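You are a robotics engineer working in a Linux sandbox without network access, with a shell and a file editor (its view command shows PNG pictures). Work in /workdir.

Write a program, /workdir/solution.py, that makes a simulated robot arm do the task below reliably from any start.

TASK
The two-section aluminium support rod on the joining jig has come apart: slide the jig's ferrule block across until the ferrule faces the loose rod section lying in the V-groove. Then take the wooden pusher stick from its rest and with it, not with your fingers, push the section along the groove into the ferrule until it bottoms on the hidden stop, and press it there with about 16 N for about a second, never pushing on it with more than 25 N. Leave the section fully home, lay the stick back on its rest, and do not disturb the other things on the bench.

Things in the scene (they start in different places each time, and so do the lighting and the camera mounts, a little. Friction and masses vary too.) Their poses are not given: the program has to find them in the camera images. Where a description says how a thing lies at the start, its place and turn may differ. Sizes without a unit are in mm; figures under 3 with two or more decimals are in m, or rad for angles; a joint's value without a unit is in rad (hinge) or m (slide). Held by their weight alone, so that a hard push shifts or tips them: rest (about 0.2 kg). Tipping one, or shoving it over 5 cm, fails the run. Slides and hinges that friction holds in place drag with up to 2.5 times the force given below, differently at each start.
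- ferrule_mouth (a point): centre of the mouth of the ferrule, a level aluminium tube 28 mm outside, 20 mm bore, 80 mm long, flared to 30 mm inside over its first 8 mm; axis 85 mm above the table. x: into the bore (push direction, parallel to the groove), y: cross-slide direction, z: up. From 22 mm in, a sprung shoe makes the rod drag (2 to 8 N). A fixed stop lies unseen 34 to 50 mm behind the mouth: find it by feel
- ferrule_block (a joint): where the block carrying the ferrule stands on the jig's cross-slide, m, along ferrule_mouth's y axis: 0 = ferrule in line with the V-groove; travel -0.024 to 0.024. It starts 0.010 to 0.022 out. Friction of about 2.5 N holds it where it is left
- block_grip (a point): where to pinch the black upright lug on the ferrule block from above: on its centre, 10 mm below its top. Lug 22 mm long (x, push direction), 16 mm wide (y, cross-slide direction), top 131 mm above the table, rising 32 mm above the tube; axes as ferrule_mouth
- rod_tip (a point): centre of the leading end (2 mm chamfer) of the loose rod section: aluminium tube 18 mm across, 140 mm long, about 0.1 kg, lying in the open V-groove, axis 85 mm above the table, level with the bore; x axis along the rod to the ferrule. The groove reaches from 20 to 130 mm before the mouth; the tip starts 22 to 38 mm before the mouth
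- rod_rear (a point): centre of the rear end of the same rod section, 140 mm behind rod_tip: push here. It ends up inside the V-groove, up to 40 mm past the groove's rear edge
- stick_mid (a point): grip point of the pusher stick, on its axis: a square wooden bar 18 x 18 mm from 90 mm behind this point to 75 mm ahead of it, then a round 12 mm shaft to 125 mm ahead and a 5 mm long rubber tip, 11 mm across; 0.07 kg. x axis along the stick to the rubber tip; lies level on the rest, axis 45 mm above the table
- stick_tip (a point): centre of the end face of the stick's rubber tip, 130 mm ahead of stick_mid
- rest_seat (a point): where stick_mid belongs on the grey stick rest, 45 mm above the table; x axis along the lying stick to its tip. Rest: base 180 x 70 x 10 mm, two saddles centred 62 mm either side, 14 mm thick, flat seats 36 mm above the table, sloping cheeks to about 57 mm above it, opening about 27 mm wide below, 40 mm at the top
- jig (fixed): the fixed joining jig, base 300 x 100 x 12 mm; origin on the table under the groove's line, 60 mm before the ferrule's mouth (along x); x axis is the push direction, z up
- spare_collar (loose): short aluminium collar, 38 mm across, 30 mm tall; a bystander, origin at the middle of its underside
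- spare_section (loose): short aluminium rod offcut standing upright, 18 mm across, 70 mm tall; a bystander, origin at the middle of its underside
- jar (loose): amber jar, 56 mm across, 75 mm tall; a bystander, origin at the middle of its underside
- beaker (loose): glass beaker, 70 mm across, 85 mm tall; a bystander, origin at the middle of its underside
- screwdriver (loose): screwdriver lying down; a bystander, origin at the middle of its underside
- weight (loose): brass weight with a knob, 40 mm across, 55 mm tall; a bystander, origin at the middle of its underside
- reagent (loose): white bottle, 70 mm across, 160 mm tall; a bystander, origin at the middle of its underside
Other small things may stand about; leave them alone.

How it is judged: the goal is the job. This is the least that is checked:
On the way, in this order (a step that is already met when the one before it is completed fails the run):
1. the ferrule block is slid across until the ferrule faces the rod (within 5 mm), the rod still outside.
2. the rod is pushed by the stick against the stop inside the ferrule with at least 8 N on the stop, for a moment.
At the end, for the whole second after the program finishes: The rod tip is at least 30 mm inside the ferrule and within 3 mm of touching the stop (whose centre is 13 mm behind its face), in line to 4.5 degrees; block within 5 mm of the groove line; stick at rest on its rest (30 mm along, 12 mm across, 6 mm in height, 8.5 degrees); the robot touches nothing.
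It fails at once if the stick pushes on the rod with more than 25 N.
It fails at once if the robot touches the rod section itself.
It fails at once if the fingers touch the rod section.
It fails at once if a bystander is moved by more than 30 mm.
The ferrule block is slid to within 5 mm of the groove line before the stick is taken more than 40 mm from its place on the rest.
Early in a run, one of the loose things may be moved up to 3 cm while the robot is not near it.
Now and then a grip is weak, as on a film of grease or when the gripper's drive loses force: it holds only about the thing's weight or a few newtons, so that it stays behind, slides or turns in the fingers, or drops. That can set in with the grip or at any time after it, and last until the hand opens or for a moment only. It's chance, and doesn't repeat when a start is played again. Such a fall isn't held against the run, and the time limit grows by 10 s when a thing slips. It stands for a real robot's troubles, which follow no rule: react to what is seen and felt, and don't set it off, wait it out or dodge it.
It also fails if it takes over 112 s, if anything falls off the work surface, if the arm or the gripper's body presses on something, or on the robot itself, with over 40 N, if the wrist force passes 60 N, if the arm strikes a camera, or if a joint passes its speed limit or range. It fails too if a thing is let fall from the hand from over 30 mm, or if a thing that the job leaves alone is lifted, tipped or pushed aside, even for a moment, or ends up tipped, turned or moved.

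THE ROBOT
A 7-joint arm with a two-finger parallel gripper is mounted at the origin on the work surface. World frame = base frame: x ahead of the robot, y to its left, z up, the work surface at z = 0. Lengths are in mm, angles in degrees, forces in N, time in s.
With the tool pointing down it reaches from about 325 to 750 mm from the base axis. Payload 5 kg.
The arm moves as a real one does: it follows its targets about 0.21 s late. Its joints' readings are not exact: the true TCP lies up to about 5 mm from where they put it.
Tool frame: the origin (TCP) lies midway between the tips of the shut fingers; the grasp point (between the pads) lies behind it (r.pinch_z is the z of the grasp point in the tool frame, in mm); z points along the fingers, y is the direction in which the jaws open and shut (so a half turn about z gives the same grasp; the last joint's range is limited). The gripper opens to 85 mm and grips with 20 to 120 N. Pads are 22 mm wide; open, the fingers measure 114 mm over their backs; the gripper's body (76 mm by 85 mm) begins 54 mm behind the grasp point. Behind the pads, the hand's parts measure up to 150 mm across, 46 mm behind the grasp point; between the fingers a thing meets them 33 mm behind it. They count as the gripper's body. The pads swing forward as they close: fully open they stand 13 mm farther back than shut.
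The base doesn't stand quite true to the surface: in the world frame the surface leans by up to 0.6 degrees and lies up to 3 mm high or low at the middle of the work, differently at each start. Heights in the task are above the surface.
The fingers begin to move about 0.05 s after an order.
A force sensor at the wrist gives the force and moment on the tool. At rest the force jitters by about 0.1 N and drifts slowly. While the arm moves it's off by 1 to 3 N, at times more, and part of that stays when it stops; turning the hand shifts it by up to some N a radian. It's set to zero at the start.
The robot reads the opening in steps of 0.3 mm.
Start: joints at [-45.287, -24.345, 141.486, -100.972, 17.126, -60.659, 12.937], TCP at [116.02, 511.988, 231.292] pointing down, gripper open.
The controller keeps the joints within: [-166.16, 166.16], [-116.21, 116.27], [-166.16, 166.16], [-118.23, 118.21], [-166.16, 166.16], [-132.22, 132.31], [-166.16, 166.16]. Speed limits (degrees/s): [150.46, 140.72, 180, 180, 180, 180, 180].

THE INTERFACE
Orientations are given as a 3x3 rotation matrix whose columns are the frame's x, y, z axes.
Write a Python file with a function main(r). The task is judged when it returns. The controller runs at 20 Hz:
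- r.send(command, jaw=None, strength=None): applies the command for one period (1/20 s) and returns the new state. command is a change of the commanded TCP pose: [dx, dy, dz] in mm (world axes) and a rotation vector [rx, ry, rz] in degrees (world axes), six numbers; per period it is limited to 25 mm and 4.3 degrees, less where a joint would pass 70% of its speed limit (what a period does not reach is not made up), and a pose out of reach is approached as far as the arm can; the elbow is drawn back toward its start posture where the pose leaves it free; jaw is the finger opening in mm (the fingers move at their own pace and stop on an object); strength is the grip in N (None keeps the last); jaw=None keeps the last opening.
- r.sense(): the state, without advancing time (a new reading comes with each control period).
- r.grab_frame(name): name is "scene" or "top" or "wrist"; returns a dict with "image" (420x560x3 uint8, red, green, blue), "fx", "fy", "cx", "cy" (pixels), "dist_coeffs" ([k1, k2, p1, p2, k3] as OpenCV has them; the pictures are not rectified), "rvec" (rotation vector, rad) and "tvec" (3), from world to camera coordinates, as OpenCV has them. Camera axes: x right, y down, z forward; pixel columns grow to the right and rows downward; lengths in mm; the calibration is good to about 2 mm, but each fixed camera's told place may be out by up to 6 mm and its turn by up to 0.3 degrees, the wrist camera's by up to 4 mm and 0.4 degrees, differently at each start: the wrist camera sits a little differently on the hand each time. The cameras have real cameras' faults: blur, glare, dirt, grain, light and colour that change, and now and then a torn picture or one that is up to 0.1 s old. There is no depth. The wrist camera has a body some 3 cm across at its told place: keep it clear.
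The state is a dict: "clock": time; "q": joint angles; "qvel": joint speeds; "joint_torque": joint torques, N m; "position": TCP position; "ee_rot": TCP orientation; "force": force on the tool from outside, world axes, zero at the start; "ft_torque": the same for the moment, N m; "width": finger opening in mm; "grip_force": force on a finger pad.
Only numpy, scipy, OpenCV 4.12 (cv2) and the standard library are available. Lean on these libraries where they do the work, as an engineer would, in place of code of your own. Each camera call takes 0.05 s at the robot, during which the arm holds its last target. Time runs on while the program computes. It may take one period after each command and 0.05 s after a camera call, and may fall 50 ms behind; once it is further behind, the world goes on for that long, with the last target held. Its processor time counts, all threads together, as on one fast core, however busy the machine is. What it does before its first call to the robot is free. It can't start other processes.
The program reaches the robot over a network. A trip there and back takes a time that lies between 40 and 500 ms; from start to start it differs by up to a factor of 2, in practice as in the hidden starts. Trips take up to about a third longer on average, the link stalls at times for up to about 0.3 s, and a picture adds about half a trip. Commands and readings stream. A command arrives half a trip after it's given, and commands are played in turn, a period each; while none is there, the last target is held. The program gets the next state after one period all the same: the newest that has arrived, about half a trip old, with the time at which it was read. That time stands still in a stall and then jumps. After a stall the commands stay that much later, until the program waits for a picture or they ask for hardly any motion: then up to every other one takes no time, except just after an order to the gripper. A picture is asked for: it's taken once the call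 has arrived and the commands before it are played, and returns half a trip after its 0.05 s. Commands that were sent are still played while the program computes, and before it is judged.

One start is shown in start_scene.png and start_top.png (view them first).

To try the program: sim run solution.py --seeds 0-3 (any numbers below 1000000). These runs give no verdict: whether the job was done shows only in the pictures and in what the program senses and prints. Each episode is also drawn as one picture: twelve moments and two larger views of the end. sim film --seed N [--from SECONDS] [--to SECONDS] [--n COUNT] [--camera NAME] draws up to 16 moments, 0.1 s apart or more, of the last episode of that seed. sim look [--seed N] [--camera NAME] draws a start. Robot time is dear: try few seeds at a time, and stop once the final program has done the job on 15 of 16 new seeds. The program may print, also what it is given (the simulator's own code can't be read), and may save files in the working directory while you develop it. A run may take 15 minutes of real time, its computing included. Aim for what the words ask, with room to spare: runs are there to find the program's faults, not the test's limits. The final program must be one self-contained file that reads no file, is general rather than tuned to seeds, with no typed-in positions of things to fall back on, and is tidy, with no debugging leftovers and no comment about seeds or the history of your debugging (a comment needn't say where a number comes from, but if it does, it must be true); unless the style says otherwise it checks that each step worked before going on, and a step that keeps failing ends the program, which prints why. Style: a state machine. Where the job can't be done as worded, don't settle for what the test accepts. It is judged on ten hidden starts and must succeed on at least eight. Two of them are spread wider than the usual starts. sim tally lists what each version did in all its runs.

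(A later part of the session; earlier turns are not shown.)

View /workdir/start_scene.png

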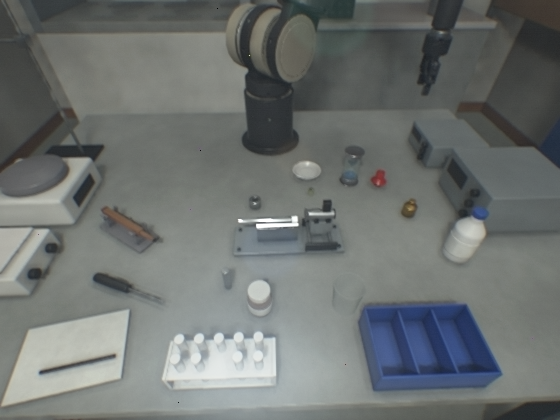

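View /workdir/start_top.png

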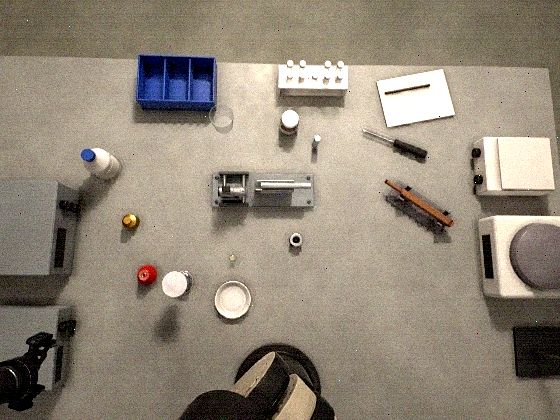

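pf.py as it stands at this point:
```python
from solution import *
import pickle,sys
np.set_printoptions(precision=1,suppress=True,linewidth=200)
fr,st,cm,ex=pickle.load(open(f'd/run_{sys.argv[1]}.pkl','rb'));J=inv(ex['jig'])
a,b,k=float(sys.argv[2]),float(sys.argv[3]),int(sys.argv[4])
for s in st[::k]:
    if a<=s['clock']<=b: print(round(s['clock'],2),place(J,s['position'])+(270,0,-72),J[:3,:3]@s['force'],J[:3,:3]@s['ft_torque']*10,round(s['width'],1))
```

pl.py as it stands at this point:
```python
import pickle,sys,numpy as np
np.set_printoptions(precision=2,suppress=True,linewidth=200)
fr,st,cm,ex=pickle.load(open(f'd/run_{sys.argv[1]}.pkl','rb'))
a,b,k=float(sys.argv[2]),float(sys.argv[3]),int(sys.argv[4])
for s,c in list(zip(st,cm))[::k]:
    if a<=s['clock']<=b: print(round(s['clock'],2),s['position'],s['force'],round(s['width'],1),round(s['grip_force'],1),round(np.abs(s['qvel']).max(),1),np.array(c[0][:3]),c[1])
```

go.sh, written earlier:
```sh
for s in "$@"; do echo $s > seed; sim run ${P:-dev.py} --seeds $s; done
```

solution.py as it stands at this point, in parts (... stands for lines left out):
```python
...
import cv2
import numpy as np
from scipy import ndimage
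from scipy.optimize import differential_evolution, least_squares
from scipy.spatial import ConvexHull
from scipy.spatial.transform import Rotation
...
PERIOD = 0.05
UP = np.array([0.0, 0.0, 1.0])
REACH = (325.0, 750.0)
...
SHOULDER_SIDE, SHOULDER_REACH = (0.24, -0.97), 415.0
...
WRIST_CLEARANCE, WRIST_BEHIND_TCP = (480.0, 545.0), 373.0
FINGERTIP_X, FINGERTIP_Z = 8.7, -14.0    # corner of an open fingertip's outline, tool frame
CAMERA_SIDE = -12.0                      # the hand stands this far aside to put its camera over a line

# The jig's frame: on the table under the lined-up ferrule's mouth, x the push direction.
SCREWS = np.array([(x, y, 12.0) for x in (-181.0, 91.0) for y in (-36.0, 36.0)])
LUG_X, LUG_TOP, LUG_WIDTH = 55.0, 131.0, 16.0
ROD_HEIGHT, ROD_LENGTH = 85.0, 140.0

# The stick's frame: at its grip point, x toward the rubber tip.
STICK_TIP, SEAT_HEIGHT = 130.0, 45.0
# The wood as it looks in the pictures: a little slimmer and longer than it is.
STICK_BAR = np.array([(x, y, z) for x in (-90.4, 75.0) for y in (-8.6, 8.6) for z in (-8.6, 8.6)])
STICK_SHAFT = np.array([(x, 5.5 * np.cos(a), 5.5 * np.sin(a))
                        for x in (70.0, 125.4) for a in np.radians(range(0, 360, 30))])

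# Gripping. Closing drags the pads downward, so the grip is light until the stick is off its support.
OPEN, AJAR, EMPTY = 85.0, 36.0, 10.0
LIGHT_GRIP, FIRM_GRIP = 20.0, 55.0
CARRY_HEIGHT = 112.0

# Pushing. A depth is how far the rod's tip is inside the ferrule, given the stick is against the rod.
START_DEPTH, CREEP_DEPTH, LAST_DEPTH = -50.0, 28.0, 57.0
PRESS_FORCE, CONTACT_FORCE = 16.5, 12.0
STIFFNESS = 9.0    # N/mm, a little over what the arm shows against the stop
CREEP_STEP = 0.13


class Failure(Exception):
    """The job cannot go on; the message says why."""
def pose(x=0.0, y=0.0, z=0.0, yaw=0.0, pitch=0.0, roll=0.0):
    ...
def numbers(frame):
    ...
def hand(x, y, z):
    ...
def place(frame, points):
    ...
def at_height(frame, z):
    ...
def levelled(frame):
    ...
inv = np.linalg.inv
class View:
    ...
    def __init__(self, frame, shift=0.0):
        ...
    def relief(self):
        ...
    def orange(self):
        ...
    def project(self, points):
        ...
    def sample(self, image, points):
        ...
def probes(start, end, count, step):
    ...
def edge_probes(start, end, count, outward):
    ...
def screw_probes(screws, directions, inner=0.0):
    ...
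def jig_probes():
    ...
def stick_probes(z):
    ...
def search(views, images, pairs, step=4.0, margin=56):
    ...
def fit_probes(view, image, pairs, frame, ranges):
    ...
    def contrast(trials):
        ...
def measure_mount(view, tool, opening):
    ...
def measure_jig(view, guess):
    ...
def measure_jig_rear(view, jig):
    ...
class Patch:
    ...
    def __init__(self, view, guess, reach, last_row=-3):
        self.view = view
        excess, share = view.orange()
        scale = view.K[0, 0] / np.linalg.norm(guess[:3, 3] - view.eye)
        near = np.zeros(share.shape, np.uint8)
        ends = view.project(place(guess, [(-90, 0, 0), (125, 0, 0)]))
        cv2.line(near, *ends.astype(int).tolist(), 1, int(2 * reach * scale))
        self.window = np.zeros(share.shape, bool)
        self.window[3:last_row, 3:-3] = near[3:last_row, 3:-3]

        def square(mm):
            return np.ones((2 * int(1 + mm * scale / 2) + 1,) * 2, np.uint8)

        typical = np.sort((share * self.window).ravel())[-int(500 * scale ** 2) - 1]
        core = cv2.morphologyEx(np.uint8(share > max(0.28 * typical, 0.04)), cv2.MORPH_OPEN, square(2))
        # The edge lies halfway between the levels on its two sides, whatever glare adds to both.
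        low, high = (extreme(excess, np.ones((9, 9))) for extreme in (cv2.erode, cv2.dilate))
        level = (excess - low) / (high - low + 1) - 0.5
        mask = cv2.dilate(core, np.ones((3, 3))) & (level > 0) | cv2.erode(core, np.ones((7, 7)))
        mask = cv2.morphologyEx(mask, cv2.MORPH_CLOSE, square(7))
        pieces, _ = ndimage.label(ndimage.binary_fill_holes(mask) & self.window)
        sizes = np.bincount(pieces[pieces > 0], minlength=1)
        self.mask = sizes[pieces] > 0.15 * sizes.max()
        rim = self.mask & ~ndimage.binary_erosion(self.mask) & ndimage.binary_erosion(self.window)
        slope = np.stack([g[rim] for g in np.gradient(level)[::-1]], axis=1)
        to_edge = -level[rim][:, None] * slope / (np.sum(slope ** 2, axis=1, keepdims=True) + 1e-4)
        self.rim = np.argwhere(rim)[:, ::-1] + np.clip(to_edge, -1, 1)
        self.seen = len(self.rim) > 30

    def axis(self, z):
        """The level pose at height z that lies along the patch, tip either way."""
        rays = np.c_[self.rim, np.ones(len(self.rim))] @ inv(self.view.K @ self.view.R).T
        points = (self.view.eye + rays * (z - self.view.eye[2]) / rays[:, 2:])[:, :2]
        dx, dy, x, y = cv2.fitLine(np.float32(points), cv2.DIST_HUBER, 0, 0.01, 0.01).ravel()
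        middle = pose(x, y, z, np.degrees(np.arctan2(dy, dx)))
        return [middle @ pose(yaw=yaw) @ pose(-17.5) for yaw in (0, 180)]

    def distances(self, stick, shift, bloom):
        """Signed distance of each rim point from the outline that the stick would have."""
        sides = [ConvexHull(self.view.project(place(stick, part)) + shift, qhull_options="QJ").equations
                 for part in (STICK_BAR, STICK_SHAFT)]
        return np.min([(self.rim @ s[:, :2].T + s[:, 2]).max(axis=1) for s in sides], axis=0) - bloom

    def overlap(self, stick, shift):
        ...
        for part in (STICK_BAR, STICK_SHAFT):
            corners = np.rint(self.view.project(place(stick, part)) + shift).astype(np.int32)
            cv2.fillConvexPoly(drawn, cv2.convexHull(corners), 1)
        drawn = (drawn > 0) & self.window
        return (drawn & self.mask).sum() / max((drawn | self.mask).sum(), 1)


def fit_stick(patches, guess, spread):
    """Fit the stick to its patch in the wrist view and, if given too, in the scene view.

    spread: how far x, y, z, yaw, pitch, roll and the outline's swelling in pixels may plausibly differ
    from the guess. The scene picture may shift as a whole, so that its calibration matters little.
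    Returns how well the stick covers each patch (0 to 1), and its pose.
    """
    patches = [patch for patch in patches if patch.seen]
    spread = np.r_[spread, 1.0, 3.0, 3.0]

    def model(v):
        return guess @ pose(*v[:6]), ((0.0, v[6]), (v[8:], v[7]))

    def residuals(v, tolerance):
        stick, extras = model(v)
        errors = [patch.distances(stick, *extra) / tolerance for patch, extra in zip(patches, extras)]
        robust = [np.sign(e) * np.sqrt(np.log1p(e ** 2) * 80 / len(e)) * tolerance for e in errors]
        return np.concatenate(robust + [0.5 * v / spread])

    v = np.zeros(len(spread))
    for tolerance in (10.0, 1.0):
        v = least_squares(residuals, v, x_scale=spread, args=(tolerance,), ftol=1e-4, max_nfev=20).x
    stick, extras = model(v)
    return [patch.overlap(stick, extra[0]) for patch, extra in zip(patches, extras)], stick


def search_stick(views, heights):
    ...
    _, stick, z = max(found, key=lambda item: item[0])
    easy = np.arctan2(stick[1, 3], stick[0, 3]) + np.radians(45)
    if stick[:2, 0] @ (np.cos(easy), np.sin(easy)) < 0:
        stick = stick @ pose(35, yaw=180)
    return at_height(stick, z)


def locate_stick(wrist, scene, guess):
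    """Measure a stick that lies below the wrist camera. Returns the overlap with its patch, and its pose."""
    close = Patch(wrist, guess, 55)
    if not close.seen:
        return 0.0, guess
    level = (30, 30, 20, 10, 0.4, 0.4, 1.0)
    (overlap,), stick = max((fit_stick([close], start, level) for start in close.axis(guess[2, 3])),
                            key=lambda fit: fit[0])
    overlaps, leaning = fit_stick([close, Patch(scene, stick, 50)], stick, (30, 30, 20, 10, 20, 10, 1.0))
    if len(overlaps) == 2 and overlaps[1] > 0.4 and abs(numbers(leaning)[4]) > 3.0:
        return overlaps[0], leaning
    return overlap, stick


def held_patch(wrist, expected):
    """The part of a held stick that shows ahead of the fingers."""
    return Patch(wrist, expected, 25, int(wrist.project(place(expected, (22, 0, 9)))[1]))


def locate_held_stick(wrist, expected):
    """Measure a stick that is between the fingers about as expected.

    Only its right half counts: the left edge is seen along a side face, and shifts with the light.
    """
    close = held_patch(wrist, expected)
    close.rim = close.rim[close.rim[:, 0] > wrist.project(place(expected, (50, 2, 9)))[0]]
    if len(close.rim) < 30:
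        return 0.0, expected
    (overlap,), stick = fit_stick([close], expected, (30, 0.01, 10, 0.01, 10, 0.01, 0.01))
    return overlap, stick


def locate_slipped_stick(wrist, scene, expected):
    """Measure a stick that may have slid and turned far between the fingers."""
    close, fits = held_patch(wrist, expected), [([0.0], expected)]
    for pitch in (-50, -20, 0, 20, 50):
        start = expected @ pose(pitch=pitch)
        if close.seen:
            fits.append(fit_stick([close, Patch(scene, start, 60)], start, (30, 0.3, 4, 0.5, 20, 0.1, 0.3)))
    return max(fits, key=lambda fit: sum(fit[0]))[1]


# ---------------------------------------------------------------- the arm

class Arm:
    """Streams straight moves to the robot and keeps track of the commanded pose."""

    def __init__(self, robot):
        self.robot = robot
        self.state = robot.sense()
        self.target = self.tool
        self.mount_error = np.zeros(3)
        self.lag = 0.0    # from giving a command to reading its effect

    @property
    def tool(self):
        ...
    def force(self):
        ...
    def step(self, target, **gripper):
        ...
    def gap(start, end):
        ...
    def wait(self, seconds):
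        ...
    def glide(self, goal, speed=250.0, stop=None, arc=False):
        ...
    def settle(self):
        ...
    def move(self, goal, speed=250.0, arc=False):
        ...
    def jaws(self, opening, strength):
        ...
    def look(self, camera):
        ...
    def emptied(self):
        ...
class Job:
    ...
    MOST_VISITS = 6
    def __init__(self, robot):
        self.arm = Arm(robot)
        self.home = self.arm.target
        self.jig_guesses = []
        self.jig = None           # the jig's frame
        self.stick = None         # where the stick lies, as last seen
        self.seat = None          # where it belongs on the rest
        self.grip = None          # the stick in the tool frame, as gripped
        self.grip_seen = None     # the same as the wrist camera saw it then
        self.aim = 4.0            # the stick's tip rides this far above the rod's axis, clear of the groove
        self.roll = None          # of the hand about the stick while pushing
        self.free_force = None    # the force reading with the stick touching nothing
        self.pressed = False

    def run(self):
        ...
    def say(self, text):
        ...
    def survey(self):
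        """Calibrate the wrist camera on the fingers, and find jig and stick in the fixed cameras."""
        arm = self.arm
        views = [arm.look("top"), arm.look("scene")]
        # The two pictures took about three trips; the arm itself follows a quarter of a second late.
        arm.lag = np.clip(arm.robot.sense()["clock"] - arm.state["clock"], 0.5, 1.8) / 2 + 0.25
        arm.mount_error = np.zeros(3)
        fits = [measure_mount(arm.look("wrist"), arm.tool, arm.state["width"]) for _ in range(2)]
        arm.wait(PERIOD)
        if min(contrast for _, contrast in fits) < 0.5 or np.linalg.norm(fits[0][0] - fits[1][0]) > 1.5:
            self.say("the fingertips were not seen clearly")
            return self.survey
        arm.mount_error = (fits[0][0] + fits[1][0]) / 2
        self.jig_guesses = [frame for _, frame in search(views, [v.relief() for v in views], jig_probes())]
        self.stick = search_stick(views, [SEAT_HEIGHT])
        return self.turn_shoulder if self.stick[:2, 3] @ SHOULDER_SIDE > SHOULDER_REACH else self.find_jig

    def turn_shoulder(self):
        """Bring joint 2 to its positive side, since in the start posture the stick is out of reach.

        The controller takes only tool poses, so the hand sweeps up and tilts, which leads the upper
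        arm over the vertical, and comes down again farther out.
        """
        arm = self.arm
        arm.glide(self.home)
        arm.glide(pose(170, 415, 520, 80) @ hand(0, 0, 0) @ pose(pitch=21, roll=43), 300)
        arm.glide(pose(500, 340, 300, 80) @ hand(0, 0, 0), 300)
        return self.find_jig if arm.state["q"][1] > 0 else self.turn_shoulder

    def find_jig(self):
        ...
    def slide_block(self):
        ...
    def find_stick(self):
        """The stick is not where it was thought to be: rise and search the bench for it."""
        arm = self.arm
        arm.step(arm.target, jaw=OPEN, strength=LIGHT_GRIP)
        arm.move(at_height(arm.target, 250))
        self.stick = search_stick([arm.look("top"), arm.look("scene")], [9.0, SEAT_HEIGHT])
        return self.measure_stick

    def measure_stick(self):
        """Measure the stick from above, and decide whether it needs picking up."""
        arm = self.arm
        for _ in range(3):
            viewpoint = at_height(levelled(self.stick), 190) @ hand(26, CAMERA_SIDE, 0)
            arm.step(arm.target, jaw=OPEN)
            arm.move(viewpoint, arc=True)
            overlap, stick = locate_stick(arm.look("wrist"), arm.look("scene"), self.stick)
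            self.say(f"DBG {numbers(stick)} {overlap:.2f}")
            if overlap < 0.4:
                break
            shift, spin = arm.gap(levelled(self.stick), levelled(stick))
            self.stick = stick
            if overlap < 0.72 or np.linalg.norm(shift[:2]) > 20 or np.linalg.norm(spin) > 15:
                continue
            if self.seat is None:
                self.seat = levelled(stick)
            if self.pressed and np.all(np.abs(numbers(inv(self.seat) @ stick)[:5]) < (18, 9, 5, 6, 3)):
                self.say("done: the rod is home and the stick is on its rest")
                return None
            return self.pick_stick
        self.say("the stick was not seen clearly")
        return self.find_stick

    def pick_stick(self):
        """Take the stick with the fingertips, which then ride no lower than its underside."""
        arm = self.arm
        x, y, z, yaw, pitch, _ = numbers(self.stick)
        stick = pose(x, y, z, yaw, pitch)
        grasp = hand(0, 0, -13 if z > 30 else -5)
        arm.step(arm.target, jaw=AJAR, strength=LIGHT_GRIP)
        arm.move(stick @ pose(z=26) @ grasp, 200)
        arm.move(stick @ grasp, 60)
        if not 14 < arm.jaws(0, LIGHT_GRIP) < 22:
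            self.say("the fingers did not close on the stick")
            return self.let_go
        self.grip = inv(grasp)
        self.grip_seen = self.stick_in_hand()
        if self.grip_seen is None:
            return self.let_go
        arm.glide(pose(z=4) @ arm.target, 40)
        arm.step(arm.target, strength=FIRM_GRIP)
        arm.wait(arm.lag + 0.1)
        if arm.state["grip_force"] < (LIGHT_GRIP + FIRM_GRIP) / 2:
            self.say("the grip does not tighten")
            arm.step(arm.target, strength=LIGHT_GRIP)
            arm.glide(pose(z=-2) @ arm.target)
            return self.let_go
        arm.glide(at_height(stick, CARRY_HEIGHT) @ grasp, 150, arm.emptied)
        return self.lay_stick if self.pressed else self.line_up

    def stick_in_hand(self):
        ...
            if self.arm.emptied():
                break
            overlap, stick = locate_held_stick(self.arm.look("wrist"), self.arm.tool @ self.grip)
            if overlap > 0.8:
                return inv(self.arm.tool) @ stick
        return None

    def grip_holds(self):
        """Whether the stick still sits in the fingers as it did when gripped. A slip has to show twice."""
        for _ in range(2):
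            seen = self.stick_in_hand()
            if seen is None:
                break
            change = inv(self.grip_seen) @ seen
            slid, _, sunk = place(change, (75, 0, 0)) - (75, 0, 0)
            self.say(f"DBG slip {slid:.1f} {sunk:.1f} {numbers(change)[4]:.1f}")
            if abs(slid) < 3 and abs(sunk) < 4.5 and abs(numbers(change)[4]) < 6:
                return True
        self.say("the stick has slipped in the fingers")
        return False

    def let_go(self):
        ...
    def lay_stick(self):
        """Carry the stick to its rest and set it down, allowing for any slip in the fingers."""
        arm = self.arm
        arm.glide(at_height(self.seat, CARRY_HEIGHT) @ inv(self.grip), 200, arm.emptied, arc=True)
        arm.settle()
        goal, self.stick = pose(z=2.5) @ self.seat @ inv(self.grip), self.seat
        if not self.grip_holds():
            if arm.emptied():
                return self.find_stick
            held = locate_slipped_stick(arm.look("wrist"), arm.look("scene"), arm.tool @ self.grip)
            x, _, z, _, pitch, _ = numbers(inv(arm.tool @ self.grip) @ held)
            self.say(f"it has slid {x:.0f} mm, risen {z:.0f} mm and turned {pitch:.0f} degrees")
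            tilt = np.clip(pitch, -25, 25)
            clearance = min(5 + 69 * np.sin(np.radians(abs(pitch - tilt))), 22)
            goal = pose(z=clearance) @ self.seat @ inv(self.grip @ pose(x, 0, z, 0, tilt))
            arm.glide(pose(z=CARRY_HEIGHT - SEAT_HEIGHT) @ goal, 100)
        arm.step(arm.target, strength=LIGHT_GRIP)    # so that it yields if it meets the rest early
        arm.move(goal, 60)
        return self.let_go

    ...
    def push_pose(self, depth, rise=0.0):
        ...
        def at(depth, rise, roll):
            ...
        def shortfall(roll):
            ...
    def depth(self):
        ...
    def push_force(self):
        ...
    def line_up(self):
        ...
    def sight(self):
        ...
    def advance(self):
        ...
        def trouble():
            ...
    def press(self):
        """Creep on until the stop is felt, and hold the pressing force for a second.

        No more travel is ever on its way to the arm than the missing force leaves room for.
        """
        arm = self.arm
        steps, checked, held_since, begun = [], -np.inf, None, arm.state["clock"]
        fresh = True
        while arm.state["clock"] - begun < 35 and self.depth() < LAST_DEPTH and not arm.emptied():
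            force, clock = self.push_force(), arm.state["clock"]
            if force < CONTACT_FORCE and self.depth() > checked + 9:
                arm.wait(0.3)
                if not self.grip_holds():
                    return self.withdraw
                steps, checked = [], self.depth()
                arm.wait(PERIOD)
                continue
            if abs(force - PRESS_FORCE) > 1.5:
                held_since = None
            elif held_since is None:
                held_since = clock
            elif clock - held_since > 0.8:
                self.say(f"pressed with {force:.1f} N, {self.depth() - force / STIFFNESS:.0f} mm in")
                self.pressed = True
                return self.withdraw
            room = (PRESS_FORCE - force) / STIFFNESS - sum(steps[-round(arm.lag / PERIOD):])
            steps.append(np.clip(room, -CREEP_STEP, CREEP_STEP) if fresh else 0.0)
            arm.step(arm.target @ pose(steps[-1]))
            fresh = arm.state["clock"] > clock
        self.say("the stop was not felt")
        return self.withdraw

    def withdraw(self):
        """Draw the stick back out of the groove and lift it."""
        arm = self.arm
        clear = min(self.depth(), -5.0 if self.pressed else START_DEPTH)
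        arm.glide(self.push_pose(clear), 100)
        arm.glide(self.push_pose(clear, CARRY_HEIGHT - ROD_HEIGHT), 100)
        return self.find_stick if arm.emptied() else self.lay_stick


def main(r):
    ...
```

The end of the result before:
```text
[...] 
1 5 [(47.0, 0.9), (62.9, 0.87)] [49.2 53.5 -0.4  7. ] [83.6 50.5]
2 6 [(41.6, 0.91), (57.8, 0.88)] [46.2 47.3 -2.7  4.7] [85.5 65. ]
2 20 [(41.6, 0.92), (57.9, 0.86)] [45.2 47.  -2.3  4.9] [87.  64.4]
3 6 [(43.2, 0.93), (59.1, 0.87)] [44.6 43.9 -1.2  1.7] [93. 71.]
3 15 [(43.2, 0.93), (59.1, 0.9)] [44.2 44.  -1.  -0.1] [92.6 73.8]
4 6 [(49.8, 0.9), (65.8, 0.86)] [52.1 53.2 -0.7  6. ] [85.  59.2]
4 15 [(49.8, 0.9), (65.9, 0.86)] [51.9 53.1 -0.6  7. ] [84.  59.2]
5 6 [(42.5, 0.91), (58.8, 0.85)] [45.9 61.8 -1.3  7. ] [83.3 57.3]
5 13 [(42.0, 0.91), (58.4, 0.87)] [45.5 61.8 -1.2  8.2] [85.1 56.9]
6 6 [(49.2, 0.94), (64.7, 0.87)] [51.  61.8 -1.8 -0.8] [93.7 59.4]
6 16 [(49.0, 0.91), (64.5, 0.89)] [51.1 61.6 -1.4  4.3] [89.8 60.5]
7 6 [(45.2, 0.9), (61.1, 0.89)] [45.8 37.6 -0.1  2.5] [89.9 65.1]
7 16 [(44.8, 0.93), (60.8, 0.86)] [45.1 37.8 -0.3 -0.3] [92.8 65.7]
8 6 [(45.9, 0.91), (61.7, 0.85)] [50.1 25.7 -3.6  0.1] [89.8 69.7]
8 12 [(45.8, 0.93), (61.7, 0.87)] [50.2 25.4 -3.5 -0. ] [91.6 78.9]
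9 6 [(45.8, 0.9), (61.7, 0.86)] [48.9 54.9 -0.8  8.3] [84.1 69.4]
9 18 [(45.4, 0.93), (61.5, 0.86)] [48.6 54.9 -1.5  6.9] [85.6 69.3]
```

```bash
cd /workdir; python3 - <<'E'
s=open('solution.py').read()
a=s.index("# The wood as it looks");b=s.index("# Gripping.")
s=s[:a]+'''# The wood as it looks in the pictures, a little slimmer and longer than it is. In poor light it
# seems to end at the dark band near its rear.
STICK_REAR, STICK_BAND = -90.4, -78.5
STICK_SHAFT = np.array([(x, 5.5 * np.cos(a), 5.5 * np.sin(a))
                        for x in (70.0, 125.4) for a in np.radians(range(0, 360, 30))])

'''+s[b:]
s=s.replace("STICK_TIP, SEAT_HEIGHT = 130.0, 45.0","STICK_TIP, SEAT_HEIGHT, BENCH_HEIGHT = 130.0, 45.0, 9.0").replace("[9.0, SEAT_HEIGHT]","[BENCH_HEIGHT, SEAT_HEIGHT]")
s=s.replace('''        self.seen = len(self.rim) > 30
''','''        self.seen = len(self.rim) > 30
        self.rear = STICK_REAR
''')
a=s.index("    def distances");b=s.index("def fit_stick")
s=s[:a]+'''    def corners(self, stick, shift):
        """Where the corners of the stick's bar and of its shaft would fall in the picture."""
        bar = [(x, y, z) for x in (self.rear, 75) for y in (-8.6, 8.6) for z in (-8.6, 8.6)]
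        return [self.view.project(place(stick, part)) + shift for part in (bar, STICK_SHAFT)]

    def distances(self, stick, shift, bloom):
        """Signed distance of each rim point from the outline that the stick would have."""
        sides = [ConvexHull(part, qhull_options="QJ").equations for part in self.corners(stick, shift)]
        return np.min([(self.rim @ s[:, :2].T + s[:, 2]).max(axis=1) for s in sides], axis=0) - bloom

    def overlap(self, stick, shift):
        drawn = np.zeros(self.mask.shape, np.uint8)
        for part in self.corners(stick, shift):
            cv2.fillConvexPoly(drawn, cv2.convexHull(np.rint(part).astype(np.int32)), 1)
        drawn = (drawn > 0) & self.window
        return (drawn & self.mask).sum() / max((drawn | self.mask).sum(), 1)


'''+s[b:]
a=s.index("def locate_stick");b=s.index("# ---------------------------------------------------------------- the arm")
s=s[:a]+'''def locate_stick(wrist, scene, guess):
    """Measure a stick that lies below the wrist camera. Returns the overlap with its patch, and its pose.

    Its height comes from its length in the picture. Given a scene view, it may be found leaning.
    """
    def off_support(frame):
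        return min(abs(frame[2, 3] - height) for height in (BENCH_HEIGHT, SEAT_HEIGHT))

    close = Patch(wrist, guess, 55)
    if not close.seen:
        return 0.0, guess
    level = (30, 30, 20, 10, 0.4, 0.4, 1.0)
    (overlap,), stick = max((fit_stick([close], start, level) for start in close.axis(guess[2, 3])),
                            key=lambda fit: fit[0])
    if scene:
        overlaps, leaning = fit_stick([close, Patch(scene, stick, 50)], stick, (30, 30, 20, 10, 20, 3, 1.0))
        if len(overlaps) == 2 and overlaps[1] > 0.4 and abs(numbers(leaning)[4]) > 6:
            return overlaps[0], leaning
    close.rear = STICK_BAND
    _, cut_short = fit_stick([close], stick, level)
    return overlap, cut_short if off_support(cut_short) + 5 < off_support(stick) else stick


def held_patch(wrist, tool, grip):
    """The part of a held stick that shows ahead of the fingers."""
    return Patch(wrist, tool @ grip, 25, int(wrist.project(place(tool, (22, 0, -22)))[1]))


def locate_held_stick(wrist, tool, grip):
    """The stick in the tool frame, if it is between the fingers about as gripped; otherwise None.

    Only its right half counts: the left edge is seen along a side face, and shifts with the light.
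    """
    close = held_patch(wrist, tool, grip)
    close.rim = close.rim[close.rim[:, 0] > wrist.project(place(tool @ grip, (50, 2, 9)))[0]]
    if len(close.rim) < 30:
        return None
    (overlap,), stick = fit_stick([close], tool @ grip, (30, 0.01, 10, 0.01, 10, 0.01, 0.01))
    return inv(tool) @ stick if overlap > 0.65 else None


def locate_slipped_stick(wrist, scene, tool, grip):
    """The stick in the tool frame, when it may have slid and turned far between the fingers."""
    close, fits = held_patch(wrist, tool, grip), [([0.0], tool @ grip)]
    for pitch in (-50, -20, 0, 20, 50) if close.seen else ():
        start = tool @ grip @ pose(pitch=pitch)
        fits.append(fit_stick([close, Patch(scene, start, 60)], start, (30, 0.3, 2, 0.5, 20, 0.1, 1.0)))
    return inv(tool) @ max(fits, key=lambda fit: sum(fit[0]))[1]


'''+s[b:]
s=s.replace('''            overlap, stick = locate_stick(arm.look("wrist"), arm.look("scene"), self.stick)
''','''            handled = self.seat is not None
            overlap, stick = locate_stick(arm.look("wrist"), arm.look("scene") if handled else None, self.stick)
''')
s=s.replace("            if self.seat is None:\n","            if not handled:\n")
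s=s.replace("if self.pressed and np.all(np.abs(numbers(inv(self.seat) @ stick)[:5]) < (18, 9, 5, 6, 3)):","if self.pressed and self.seated():")
a=s.index("    def pick_stick");b=s.index("    def grip_holds")
s=s[:a]+'''    def seated(self):
        return np.all(np.abs(numbers(inv(self.seat) @ self.stick)[:5]) < (20, 9, 5, 6, 6))

    def pick_stick(self):
        """Take the stick near the fingertips, so that they will pass over the things on the bench."""
        arm = self.arm
        stick = pose(*numbers(self.stick)[:5])
        grasp = hand(self.grip_places[0], 0, -13 if stick[2, 3] > 30 else -5)
        arm.step(arm.target, jaw=AJAR, strength=LIGHT_GRIP)
        if self.seated():
            arm.move(stick @ pose(z=30) @ grasp, 200)
            arm.move(stick @ grasp, 60)
        else:
            arm.move(stick @ pose(z=max(30, 70 - stick[2, 3])) @ grasp, 200)
            if not (arm.feel_down(stick @ pose(z=18) @ grasp, 15) and arm.feel_down(stick @ grasp, 5)):
                self.say("something is in the way of the fingers; trying another place on the stick")
                self.grip_places = np.roll(self.grip_places, -1)
                return self.let_go
        if not 14 < arm.jaws(0, LIGHT_GRIP) < 22:
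            self.say("the fingers did not close on the stick")
            return self.let_go
        self.grip = inv(grasp)
        self.grip_seen = self.stick_in_hand()
        arm.glide(pose(z=4) @ arm.target, 40)
        arm.step(arm.target, strength=FIRM_GRIP)
        arm.wait(arm.lag + 0.1)
        if self.grip_seen is None or arm.state["grip_force"] < (LIGHT_GRIP + FIRM_GRIP) / 2:
            self.say("the grip is not sound")
            arm.step(arm.target, strength=LIGHT_GRIP)
            arm.glide(pose(z=-2) @ arm.target)
            return self.let_go
        arm.glide(at_height(stick, CARRY_HEIGHT) @ grasp, 150, arm.emptied)
        return self.lay_stick if self.pressed else self.line_up

    def stick_in_hand(self):
        """The stick in the tool frame as the wrist camera sees it, or None."""
        arm, seen = self.arm, None
        for _ in range(2):
            if seen is None and not arm.emptied():
                seen = locate_held_stick(arm.look("wrist"), arm.tool, self.grip)
        return seen

'''+s[b:]
s=s.replace("abs(sunk) < 4.5 and abs(numbers(change)[4]) < 6","abs(sunk) < 10 and abs(numbers(change)[4]) < 9")
s=s.replace('''locate_slipped_stick(arm.look("wrist"), arm.look("scene"), arm.tool @ self.grip)
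            x, _, z, _, pitch, _ = numbers(inv(arm.tool @ self.grip) @ held)''','''locate_slipped_stick(arm.look("wrist"), arm.look("scene"), arm.tool, self.grip)
            x, _, z, _, pitch, _ = numbers(inv(self.grip) @ held)''')
s=s.replace('''        self.grip = None    ''','''        self.grip_places = (0.0, 25.0, -12.0)    # along the stick, in the order they are tried
        self.grip = None    ''')
s=s.replace('''    def jaws(''','''    def feel_down(self, goal, speed):
        """Go down slowly; on touching something, draw back and return False."""
        free = self.wait(0.1)

        def touched():
            return (self.force - free)[2] > 4

        if self.glide(goal, speed, touched):
            self.settle()
        if not touched():
            return True
        self.step(pose(z=4) @ self.tool)
        return False

    def jaws(''')
s=s.replace('''        arm = self.arm
        clear = min(self.depth(), -5.0 if self.pressed else START_DEPTH)
''','''        arm = self.arm
        if arm.emptied():
            return self.find_stick
        clear = min(self.depth(), -5.0 if self.pressed else START_DEPTH)
''').replace("        return self.find_stick if arm.emptied() else self.lay_stick","        return self.lay_stick")
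s=s.replace("16.5, 12.0","17.0, 12.0").replace("PRESS_FORCE) > 1.5","PRESS_FORCE) > 1.3")
open('solution.py','w').write(s)
E
cat > devf.py <<'E'
# fault injection for testing recovery: opens the jaws a little at a chosen moment
import sys; sys.path.insert(0,'/workdir')
import numpy as np, solution, dev
from solution import *
where,n0,dur,op=open('/workdir/fault').read().split();n0=int(n0);dur=int(dur);op=float(op)
class J(solution.Job):
    def __init__(s,r):
        super().__init__(r);s.n=None;s.used=False;send=r.send
        def f(c,jaw=None,strength=None):
            if s.n is not None:
                s.n+=1
                if s.n==n0: jaw=op;print('FAULT',s.arm.state['clock'])
                if s.n==n0+dur: jaw=0;s.n=None
            return send(c,jaw=jaw,strength=strength)
        r.send=f
    def say(s,t):
        if t==where and not s.used: s.used=True;s.n=0
        super().say(t)
solution.Job=J
main=dev.main
E
bash go.sh 8; echo "line_up 30 6 24" > fault; P=devf.py bash go.sh 10;  echo "press 40 6 24" > fault; P=devf.py bash go.sh 11
```

```text
seed 8: ran (88.75 s, 1.76 s of it while the program computed)
  peaks (forces smoothed over 0.04 s; joint_speed as a share of its limit): {'wrist_N': 22.3, 'joint_speed': 0.22}
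  printed:
       0.0 s  survey
       1.7 s  find_jig
       6.6 s  DBG [502.66 185.34   2.66  97.74] 1.66 [ 6.93 -3.6   2.66  0.24]
       6.6 s  DBG [502.72 185.55   3.05  97.75] 1.33 [ 7.13 -3.69  3.05  0.25]
       6.6 s  slide_block
      13.6 s  DBG width 15.444 [-3.16  0.51  7.74]
      14.8 s  measure_stick
      18.8 s  DBG [ 391.57 -265.43   45.75   25.78    0.01   -0.08] 0.92
      18.8 s  pick_stick
      26.1 s  line_up
      29.7 s  DBG slip -1.0 -6.3 6.5
      30.5 s  sight
      32.5 s  DBG rear [(array([-2.49, -1.33]), 2.73), (array([-2.48, -1.31]), 2.74)]
      33.6 s  advance
      35.9 s  the push is blocked short of the stop; the next try will be higher
      35.9 s  withdraw
      37.3 s  lay_stick
      40.1 s  DBG slip -0.8 0.3 -2.5
      42.9 s  let_go
      44.0 s  measure_stick
      46.2 s  DBG [ 391.83 -266.58   45.76   25.68    0.01   -0.05] 0.92
      46.2 s  pick_stick
      54.0 s  line_up
      57.1 s  DBG slip -1.5 -8.1 7.1
      57.9 s  sight
      59.9 s  DBG rear [(array([-0.03, -0.02]), 2.65), (array([-0.08, -0.03]), 2.51)]
      61.0 s  advance
      65.2 s  press
      65.5 s  DBG slip -1.3 -5.7 7.9
      69.8 s  DBG slip -0.7 -4.9 6.5
      76.4 s  pressed with 16.1 N, 40 mm in
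      76.4 s  withdraw
      77.5 s  lay_stick
      80.2 s  DBG slip -1.1 2.2 -3.2
      83.0 s  let_go
      84.0 s  measure_stick
      86.3 s  DBG [ 392.04 -266.25   45.9    25.74    0.02   -0.02] 0.93
      86.3 s  done: the rod is home and the stick is on its rest
    mount [0.45 1.25 0.12] lag 0.6333500000000001 q4 -116.87562167197777
seed 8 drawn, picture: /workdir/pics/film_34_8.png
1 run
seed 10: ran (85.79 s, 2.91 s of it while the program computed)
  peaks (forces smoothed over 0.04 s; joint_speed as a share of its limit): {'wrist_N': 19.0, 'joint_speed': 0.38}
  printed:
       0.0 s  survey
       1.6 s  turn_shoulder
       6.8 s  find_jig
       9.2 s  DBG [600.08 196.33   2.33  79.83] 1.31 [ 3.36 -7.71  2.33 -2.67]
       9.2 s  DBG [600.11 196.32   2.25  79.88] 1.55 [ 3.36 -7.74  2.25 -2.62]
       9.2 s  slide_block
      15.9 s  DBG width 15.444 [-2.33  0.75  5.1 ]
      17.2 s  measure_stick
      21.7 s  DBG [ 510.1  -382.94   45.32   51.47   -0.02    0.1 ] 0.90
      21.7 s  pick_stick
      28.7 s  line_up
    FAULT 30.1833
      32.0 s  the stick has slipped in the fingers
      32.0 s  withdraw
      32.0 s  find_stick
      34.5 s  measure_stick
      37.9 s  DBG [ 573.42 -179.07    9.83   76.54    0.08    0.19] 0.94
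      37.9 s  pick_stick
      54.8 s  line_up
      56.8 s  DBG slip 0.1 -9.5 2.1
      57.4 s  sight
      59.4 s  DBG rear [(array([-2.76, -4.04]), 2.25), (array([-2.85, -4.08]), 2.23)]
      60.4 s  advance
      64.5 s  press
      64.8 s  DBG slip -0.0 -4.9 0.2
      69.0 s  DBG slip 0.2 -5.0 -0.0
      73.1 s  pressed with 16.3 N, 37 mm in
      73.1 s  withdraw
      74.2 s  lay_stick
      77.5 s  DBG slip -0.2 -4.5 -5.3
      80.4 s  let_go
      81.4 s  measure_stick
      83.4 s  DBG [ 509.19 -382.77   45.02   51.59   -0.05    0.12] 0.90
      83.4 s  done: the rod is home and the stick is on its rest
    mount [ 1.68  2.42 -2.42] lag 0.58335 q4 -113.33814590522621
seed 10 drawn, picture: /workdir/pics/film_35_10.png
1 run
seed 11: stopped at 112.01 s: out of time (112.01 s, 2.9 s of it while the program computed)
  peaks (forces smoothed over 0.04 s; joint_speed as a share of its limit): {'wrist_N': 32.87, 'joint_speed': 0.63}
  printed:
       0.0 s  survey
       1.8 s  turn_shoulder
       6.2 s  find_jig
       8.8 s  DBG [503.89 118.41  -1.27  76.7 ] 1.52 [10.17 -5.44 -1.27  1.7 ]
       8.8 s  DBG [503.89 118.18  -1.47  76.69] 1.53 [ 9.95 -5.5  -1.47  1.69]
       8.8 s  slide_block
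      15.8 s  DBG width 15.444 [-0.7  -1.34 15.59]
      17.1 s  measure_stick
      21.7 s  DBG [ 406.86 -437.38   43.36   29.35   -0.03    0.14] 0.93
      21.7 s  pick_stick
      28.5 s  the grip is not sound
      28.7 s  let_go
      29.7 s  measure_stick
      31.8 s  DBG [ 406.36 -437.55   42.89   29.38   -0.06    0.05] 0.92
      31.8 s  pick_stick
      39.9 s  line_up
      43.4 s  DBG slip -1.2 -1.8 -2.4
      44.1 s  sight
      46.3 s  DBG rear [(array([-2.95, -2.35]), 2.81), (array([-2.88, -2.41]), 2.83)]
      47.4 s  advance
      49.7 s  the push is blocked short of the stop; the next try will be higher
      49.7 s  withdraw
      51.2 s  lay_stick
      54.1 s  DBG slip -0.3 -0.6 -1.0
      57.1 s  let_go
      58.2 s  measure_stick
      60.3 s  DBG [ 407.12 -437.71   43.31   29.29   -0.06    0.16] 0.92
      60.3 s  pick_stick
      68.6 s  line_up
      72.1 s  DBG slip -1.2 -2.3 -2.3
      72.9 s  sight
      74.9 s  DBG rear [(array([-0.01, -0.03]), 3.01), (array([ 0.  , -0.08]), 2.91)]
      75.9 s  advance
      80.0 s  press
      80.4 s  DBG slip -1.1 -2.3 -3.5
    FAULT 82.45
      83.2 s  the stop was not felt
      83.2 s  withdraw
      83.2 s  find_stick
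      85.5 s  measure_stick
      91.1 s  DBG [ 391.12 -132.1     7.86   89.8    -0.      0.48] 0.89
      91.1 s  pick_stick
     109.6 s  line_up
    mount [ 2.44 -1.12 -1.39] lag 0.62085 q4 -117.93466257363905
seed 11 drawn, picture: /workdir/pics/film_36_11.png
1 run
```

```bash
cd /workdir; python3 pf.py 8 34.6 36.5 2; echo; python3 pf.py 8 62.5 65 4; echo; python3 pf.py 11 48.5 50.3 2; echo; python3 pf.py 11 77.3 80 4;  python3 pl.py 11 91 110 12 | cut -c1-70
```

View /workdir/pics/film_36_11.png

```text
34.7 [-2.8 -0.   4.1] [ 0.  -0.6 -0.9] [-0.2  0.   0.2] 16.9
34.79 [-2.1  0.2  4.1] [ 0.2 -0.7 -0.8] [0.1 0.1 0.1] 16.9
34.9 [-1.2  0.1  4.2] [-0.4 -0.5 -1.1] [0.1 0.6 0.4] 16.9
35.0 [-0.2  0.1  4.2] [-0.5 -0.7 -0.7] [0.1 0.7 0.2] 16.9
35.09 [0.8 0.  4.2] [-0.5 -0.7 -0.6] [0.1 0.6 0.3] 16.9
35.17 [1.7 0.  4.2] [-0.4 -0.5 -0.7] [0.1 0.6 0.2] 16.9
35.3 [ 3.3 -0.   4.2] [-0.6 -0.7 -0.4] [0.1 0.6 0.4] 16.9
35.4 [ 4.5 -0.   4.2] [-0.6 -0.5 -0.6] [0.2 0.6 0.2] 16.9
35.5 [ 5.8 -0.   4.2] [-0.6 -0.7 -0.6] [0.3 0.8 0.4] 16.9
35.59 [6.9 0.  4.2] [-0.7 -0.7 -0.7] [0.2 0.5 0.3] 16.9
35.68 [ 8.2 -0.   4.2] [-0.7 -0.6 -1. ] [0.2 0.8 0.4] 16.9
35.77 [ 9.1 -0.   4.2] [-9.4 -0.9 -0.5] [-0.2 16.8  0.3] 16.9
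35.9 [9.6 0.1 4.4] [-17.1  -1.3  -0.2] [-0.8 30.3  0.1] 16.9
35.99 [10.   0.2  4.4] [-24.1  -1.5   0.1] [-1.2 43.1 -0.3] 16.9
36.08 [12.   0.1  4.4] [-1.3 -0.6 -0.2] [0.9 1.6 0.9] 16.9
36.2 [14.7 -0.1  4.4] [-0.3 -0.6 -0.7] [-0.1  1.   0.3] 16.9
36.29 [16.1 -0.2  4.4] [-0.5 -0.6 -0.7] [-0.   0.7  0.2] 16.9
36.39 [15.6 -0.1  4.3] [-0.1 -0.6 -1. ] [ 0.1 -0.3  0.1] 16.9
36.5 [12.2 -0.6  4.6] [ 0.2 -0.6 -1.2] [-0.2 -0.2  0.1] 16.9

62.6 [ 1.8 -0.   6.2] [-0.2 -1.1 -0.7] [-0.2  0.2  0.2] 16.9
62.81 [ 4.3 -0.   6.1] [-0.5 -0.7 -1. ] [ 0.1 -0.   0.2] 16.9
63.0 [ 6.9 -0.   6.2] [-0.6 -0.6 -0.6] [-0.   0.2  0. ] 16.9
63.2 [ 9.6 -0.1  6.2] [-0.3 -0.9 -0.5] [-0.   0.2  0.2] 16.9
63.39 [12.3 -0.   6.2] [-0.4 -0.8 -0.5] [0.  0.3 0.2] 16.9
63.59 [15.  -0.1  6.2] [-0.1 -1.1 -0.6] [ 0.  -0.1  0.2] 16.9
63.81 [17.8 -0.   6.2] [-0.8 -0.7 -0.8] [-0.1  0.9  0.2] 16.9
64.01 [20.4 -0.   6.1] [-1.  -0.9 -0.8] [0.  1.2 0.2] 16.9
64.2 [22.4  0.   6.2] [-1.7 -0.3 -0.2] [0.9 2.5 0.7] 16.9
64.4 [24.4  0.   6.1] [-2.5 -0.2 -0.1] [1.1 3.1 1.1] 16.9
64.59 [25.9 -0.   6.2] [-3.5 -0.3 -0.2] [0.8 5.4 0.9] 16.9
64.81 [27.3 -0.1  6.1] [-1.4 -0.9 -0.5] [0.7 2.  0.8] 16.9
64.98 [27.8 -0.1  6.2] [-1.4 -0.6 -0.1] [0.7 1.9 0.6] 16.9

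48.52 [-3.7  3.3  4.7] [-0.1 -0.3 -0.6] [-2.   0.2 -0.1] 16.9
48.62 [-2.8  3.1  4.8] [-0.1 -0.5 -0.3] [-2.   0.1  0. ] 16.9
48.73 [-1.4  3.   4.8] [-0.3 -0.4 -0.4] [-2.1 -0.  -0. ] 16.9
48.82 [-0.5  2.9  4.8] [-0.6  0.  -0.5] [-1.9  0.6  0.3] 16.9
48.93 [0.8 3.  4.8] [-0.5 -0.4 -0.4] [-2.3  0.5 -0. ] 16.9
49.02 [1.9 3.1 4.7] [-0.5 -0.5 -0.3] [-2.2  0.2 -0. ] 16.9
49.13 [3.2 3.2 4.7] [-0.2 -0.5 -0.3] [-2.1  0.4 -0.2] 16.9
49.22 [4.2 3.3 4.6] [-0.4 -0.4 -0.2] [-2.2  0.3 -0.1] 16.9
49.33 [5.6 3.3 4.6] [-0.5 -0.2 -0.3] [-2.1  0.9  0.2] 16.9
49.4 [6.5 3.4 4.6] [-1.8 -0.2 -0.5] [-1.9  2.4  0.6] 16.9
49.52 [8.1 3.5 4.6] [-1.1 -0.  -0.2] [-1.5  1.1  0.6] 16.9
49.62 [9.3 3.5 4.5] [-8.2 -0.2 -0.2] [-2.2 14.1  3.4] 16.9
49.73 [10.   3.5  4.6] [-22.2  -0.7   0. ] [-3.3 38.2  9.1] 16.9
49.82 [10.3  3.7  4.8] [-29.4  -0.8  -0.1] [-3.8 51.  12.1] 16.9
49.92 [11.1  3.7  4.8] [ 4.6  1.5 -0.9] [-0.4 -4.1 -1. ] 16.9
50.0 [14.2  3.3  4.7] [-0.1 -0.2 -0.5] [-1.9  0.2  0.2] 16.9
50.09 [15.9  3.2  4.8] [-0.5 -0.5 -0.5] [-1.8  0.7  0.4] 16.9
50.19 [16.2  3.2  4.8] [ 0.1 -0.7 -0.7] [-2.2 -0.1  0. ] 16.9

77.48 [1.1 3.1 6.7] [-0.3 -0.2 -0.5] [-2.   0.1 -0.1] 16.9
77.69 [3.5 3.3 6.6] [-0.4 -0.2 -0.6] [-1.9  0.   0. ] 16.9
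77.89 [6.1 3.3 6.6] [-0.4 -0.5 -0.5] [-2.   0.  -0.1] 16.9
78.1 [9.2 3.2 6.6] [-0.5 -0.2 -0.5] [-1.9  0.1 -0. ] 16.9
78.3 [12.   3.2  6.6] [-0.4  0.  -0.4] [-1.9 -0.   0.1] 16.9
78.48 [14.5  3.2  6.6] [-0.  -0.1 -0.4] [-2.1  0.  -0.2] 16.9
78.7 [17.4  3.2  6.6] [-0.7 -0.1 -0.6] [-2.   0.7  0.3] 16.9
78.89 [19.8  3.2  6.6] [-0.3  0.  -0.2] [-2.1  0.4  0.1] 16.9
79.1 [22.2  3.3  6.6] [-1.3 -0.   0. ] [-1.4  1.4  0.8] 16.9
79.3 [24.2  3.3  6.6] [-1.4  0.2 -0.2] [-1.1  1.8  1. ] 16.9
79.51 [25.9  3.2  6.7] [-2.   0.3 -0. ] [-1.   2.6  1.5] 16.9
79.7 [27.2  3.2  6.6] [-1.1 -0.2 -0.1] [-1.5  1.7  0.7] 16.9
79.9 [28.   3.2  6.6] [-0.9 -0.2 -0.3] [-1.7  1.7  0.6] 16.9
91.01 [396.66 -98.67 190.23] [-0.15  0.04  0.24] 84.9 0.0 0.2 [0. 0. 0
92.77 [397.34 -99.77 188.83] [-0.14  0.11  1.07] 52.3 0.0 13.3 [-0.39 
93.37 [ 391.94 -120.31  102.31] [-0.03 -0.22  0.58] 36.0 0.0 26.0 [0. 
93.97 [ 391.11 -132.64   66.85] [-0.   -0.1   0.36] 36.0 0.0 0.7 [0. 0
94.56 [ 389.79 -132.12   64.49] [-0.19  0.03  0.34] 36.0 0.0 0.1 [0. 0
95.16 [ 389.77 -131.99   64.47] [-0.19 -0.    0.49] 36.0 0.0 0.1 [0. 0
95.75 [ 390.1  -131.89   64.69] [-0.19 -0.19  0.38] 36.0 0.0 0.1 [ 0. 
96.37 [ 389.91 -131.78   64.54] [ 0.09 -0.28  0.34] 36.0 0.0 0.6 [ 0. 
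96.97 [ 390.   -131.87   60.18] [ 0.09 -0.29  0.51] 36.0 0.0 1.5 [ 0. 
97.57 [ 390.06 -131.89   53.41] [-0.17 -0.38  0.13] 36.0 0.0 2.0 [ 0. 
98.16 [ 390.14 -131.9    45.09] [-0.26 -0.13  0.53] 36.0 0.0 2.3 [ 0. 
98.76 [ 390.2  -131.91   36.31] [-0.19 -0.19  0.62] 36.0 0.0 2.3 [ 0. 
99.36 [ 390.25 -131.91   28.47] [ 0.   -0.49  0.28] 36.0 0.0 1.9 [ 0. 
99.96 [ 390.81 -132.04   22.98] [-0.12 -0.37  0.29] 36.0 0.0 0.9 [ 0. 
100.57 [ 391.13 -132.11   20.95] [-0.25 -0.34  0.18] 36.0 0.0 0.2 [0. 
101.17 [ 391.13 -132.1    20.86] [-0.3  -0.28  0.34] 36.0 0.0 0.2 [ 0.
101.78 [ 391.13 -132.1    20.08] [-0.11 -0.23  0.13] 36.0 0.0 0.4 [ 0.
102.38 [ 391.14 -132.11   18.36] [-0.45 -0.3   0.12] 36.0 0.0 0.6 [ 0.
102.97 [ 391.14 -132.09   15.97] [-0.54 -0.08  0.38] 36.0 0.0 0.7 [ 0.
103.57 [ 391.15 -132.11   13.14] [-0.11 -0.13  0.41] 36.0 0.0 0.7 [ 0.
104.17 [ 391.16 -132.12   10.2 ] [-0.18 -0.14  0.28] 36.0 0.0 0.6 [ 0.
104.76 [ 391.18 -132.12    7.45] [ 0.21 -0.28  0.27] 36.0 0.0 0.8 [ 0.
105.37 [ 391.17 -132.1     5.07] [ 0.07 -0.16  0.39] 36.0 0.0 0.5 [ 0.
105.96 [ 391.18 -132.08    3.49] [-0.01  0.02  0.4 ] 36.0 0.0 0.3 [ 0.
106.54 [ 391.18 -132.07    2.91] [0.04 0.09 0.5 ] 36.0 0.0 0.1 [0. 0. 
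107.62 [ 391.21 -132.11    2.95] [-1.24  2.65 19.27] 17.4 24.0 0.2 [0.
108.22 [ 390.99 -132.34    5.86] [-0.36 -0.11  0.3 ] 16.3 59.3 2.3 [0.
108.83 [ 390.98 -132.1     6.84] [ 0.19 -0.41 -0.23] 16.3 59.3 0.2 [0.
109.42 [ 391.84 -132.34   43.09] [ 0.06 -1.06 -0.6 ] 16.3 59.4 20.2 [0
```

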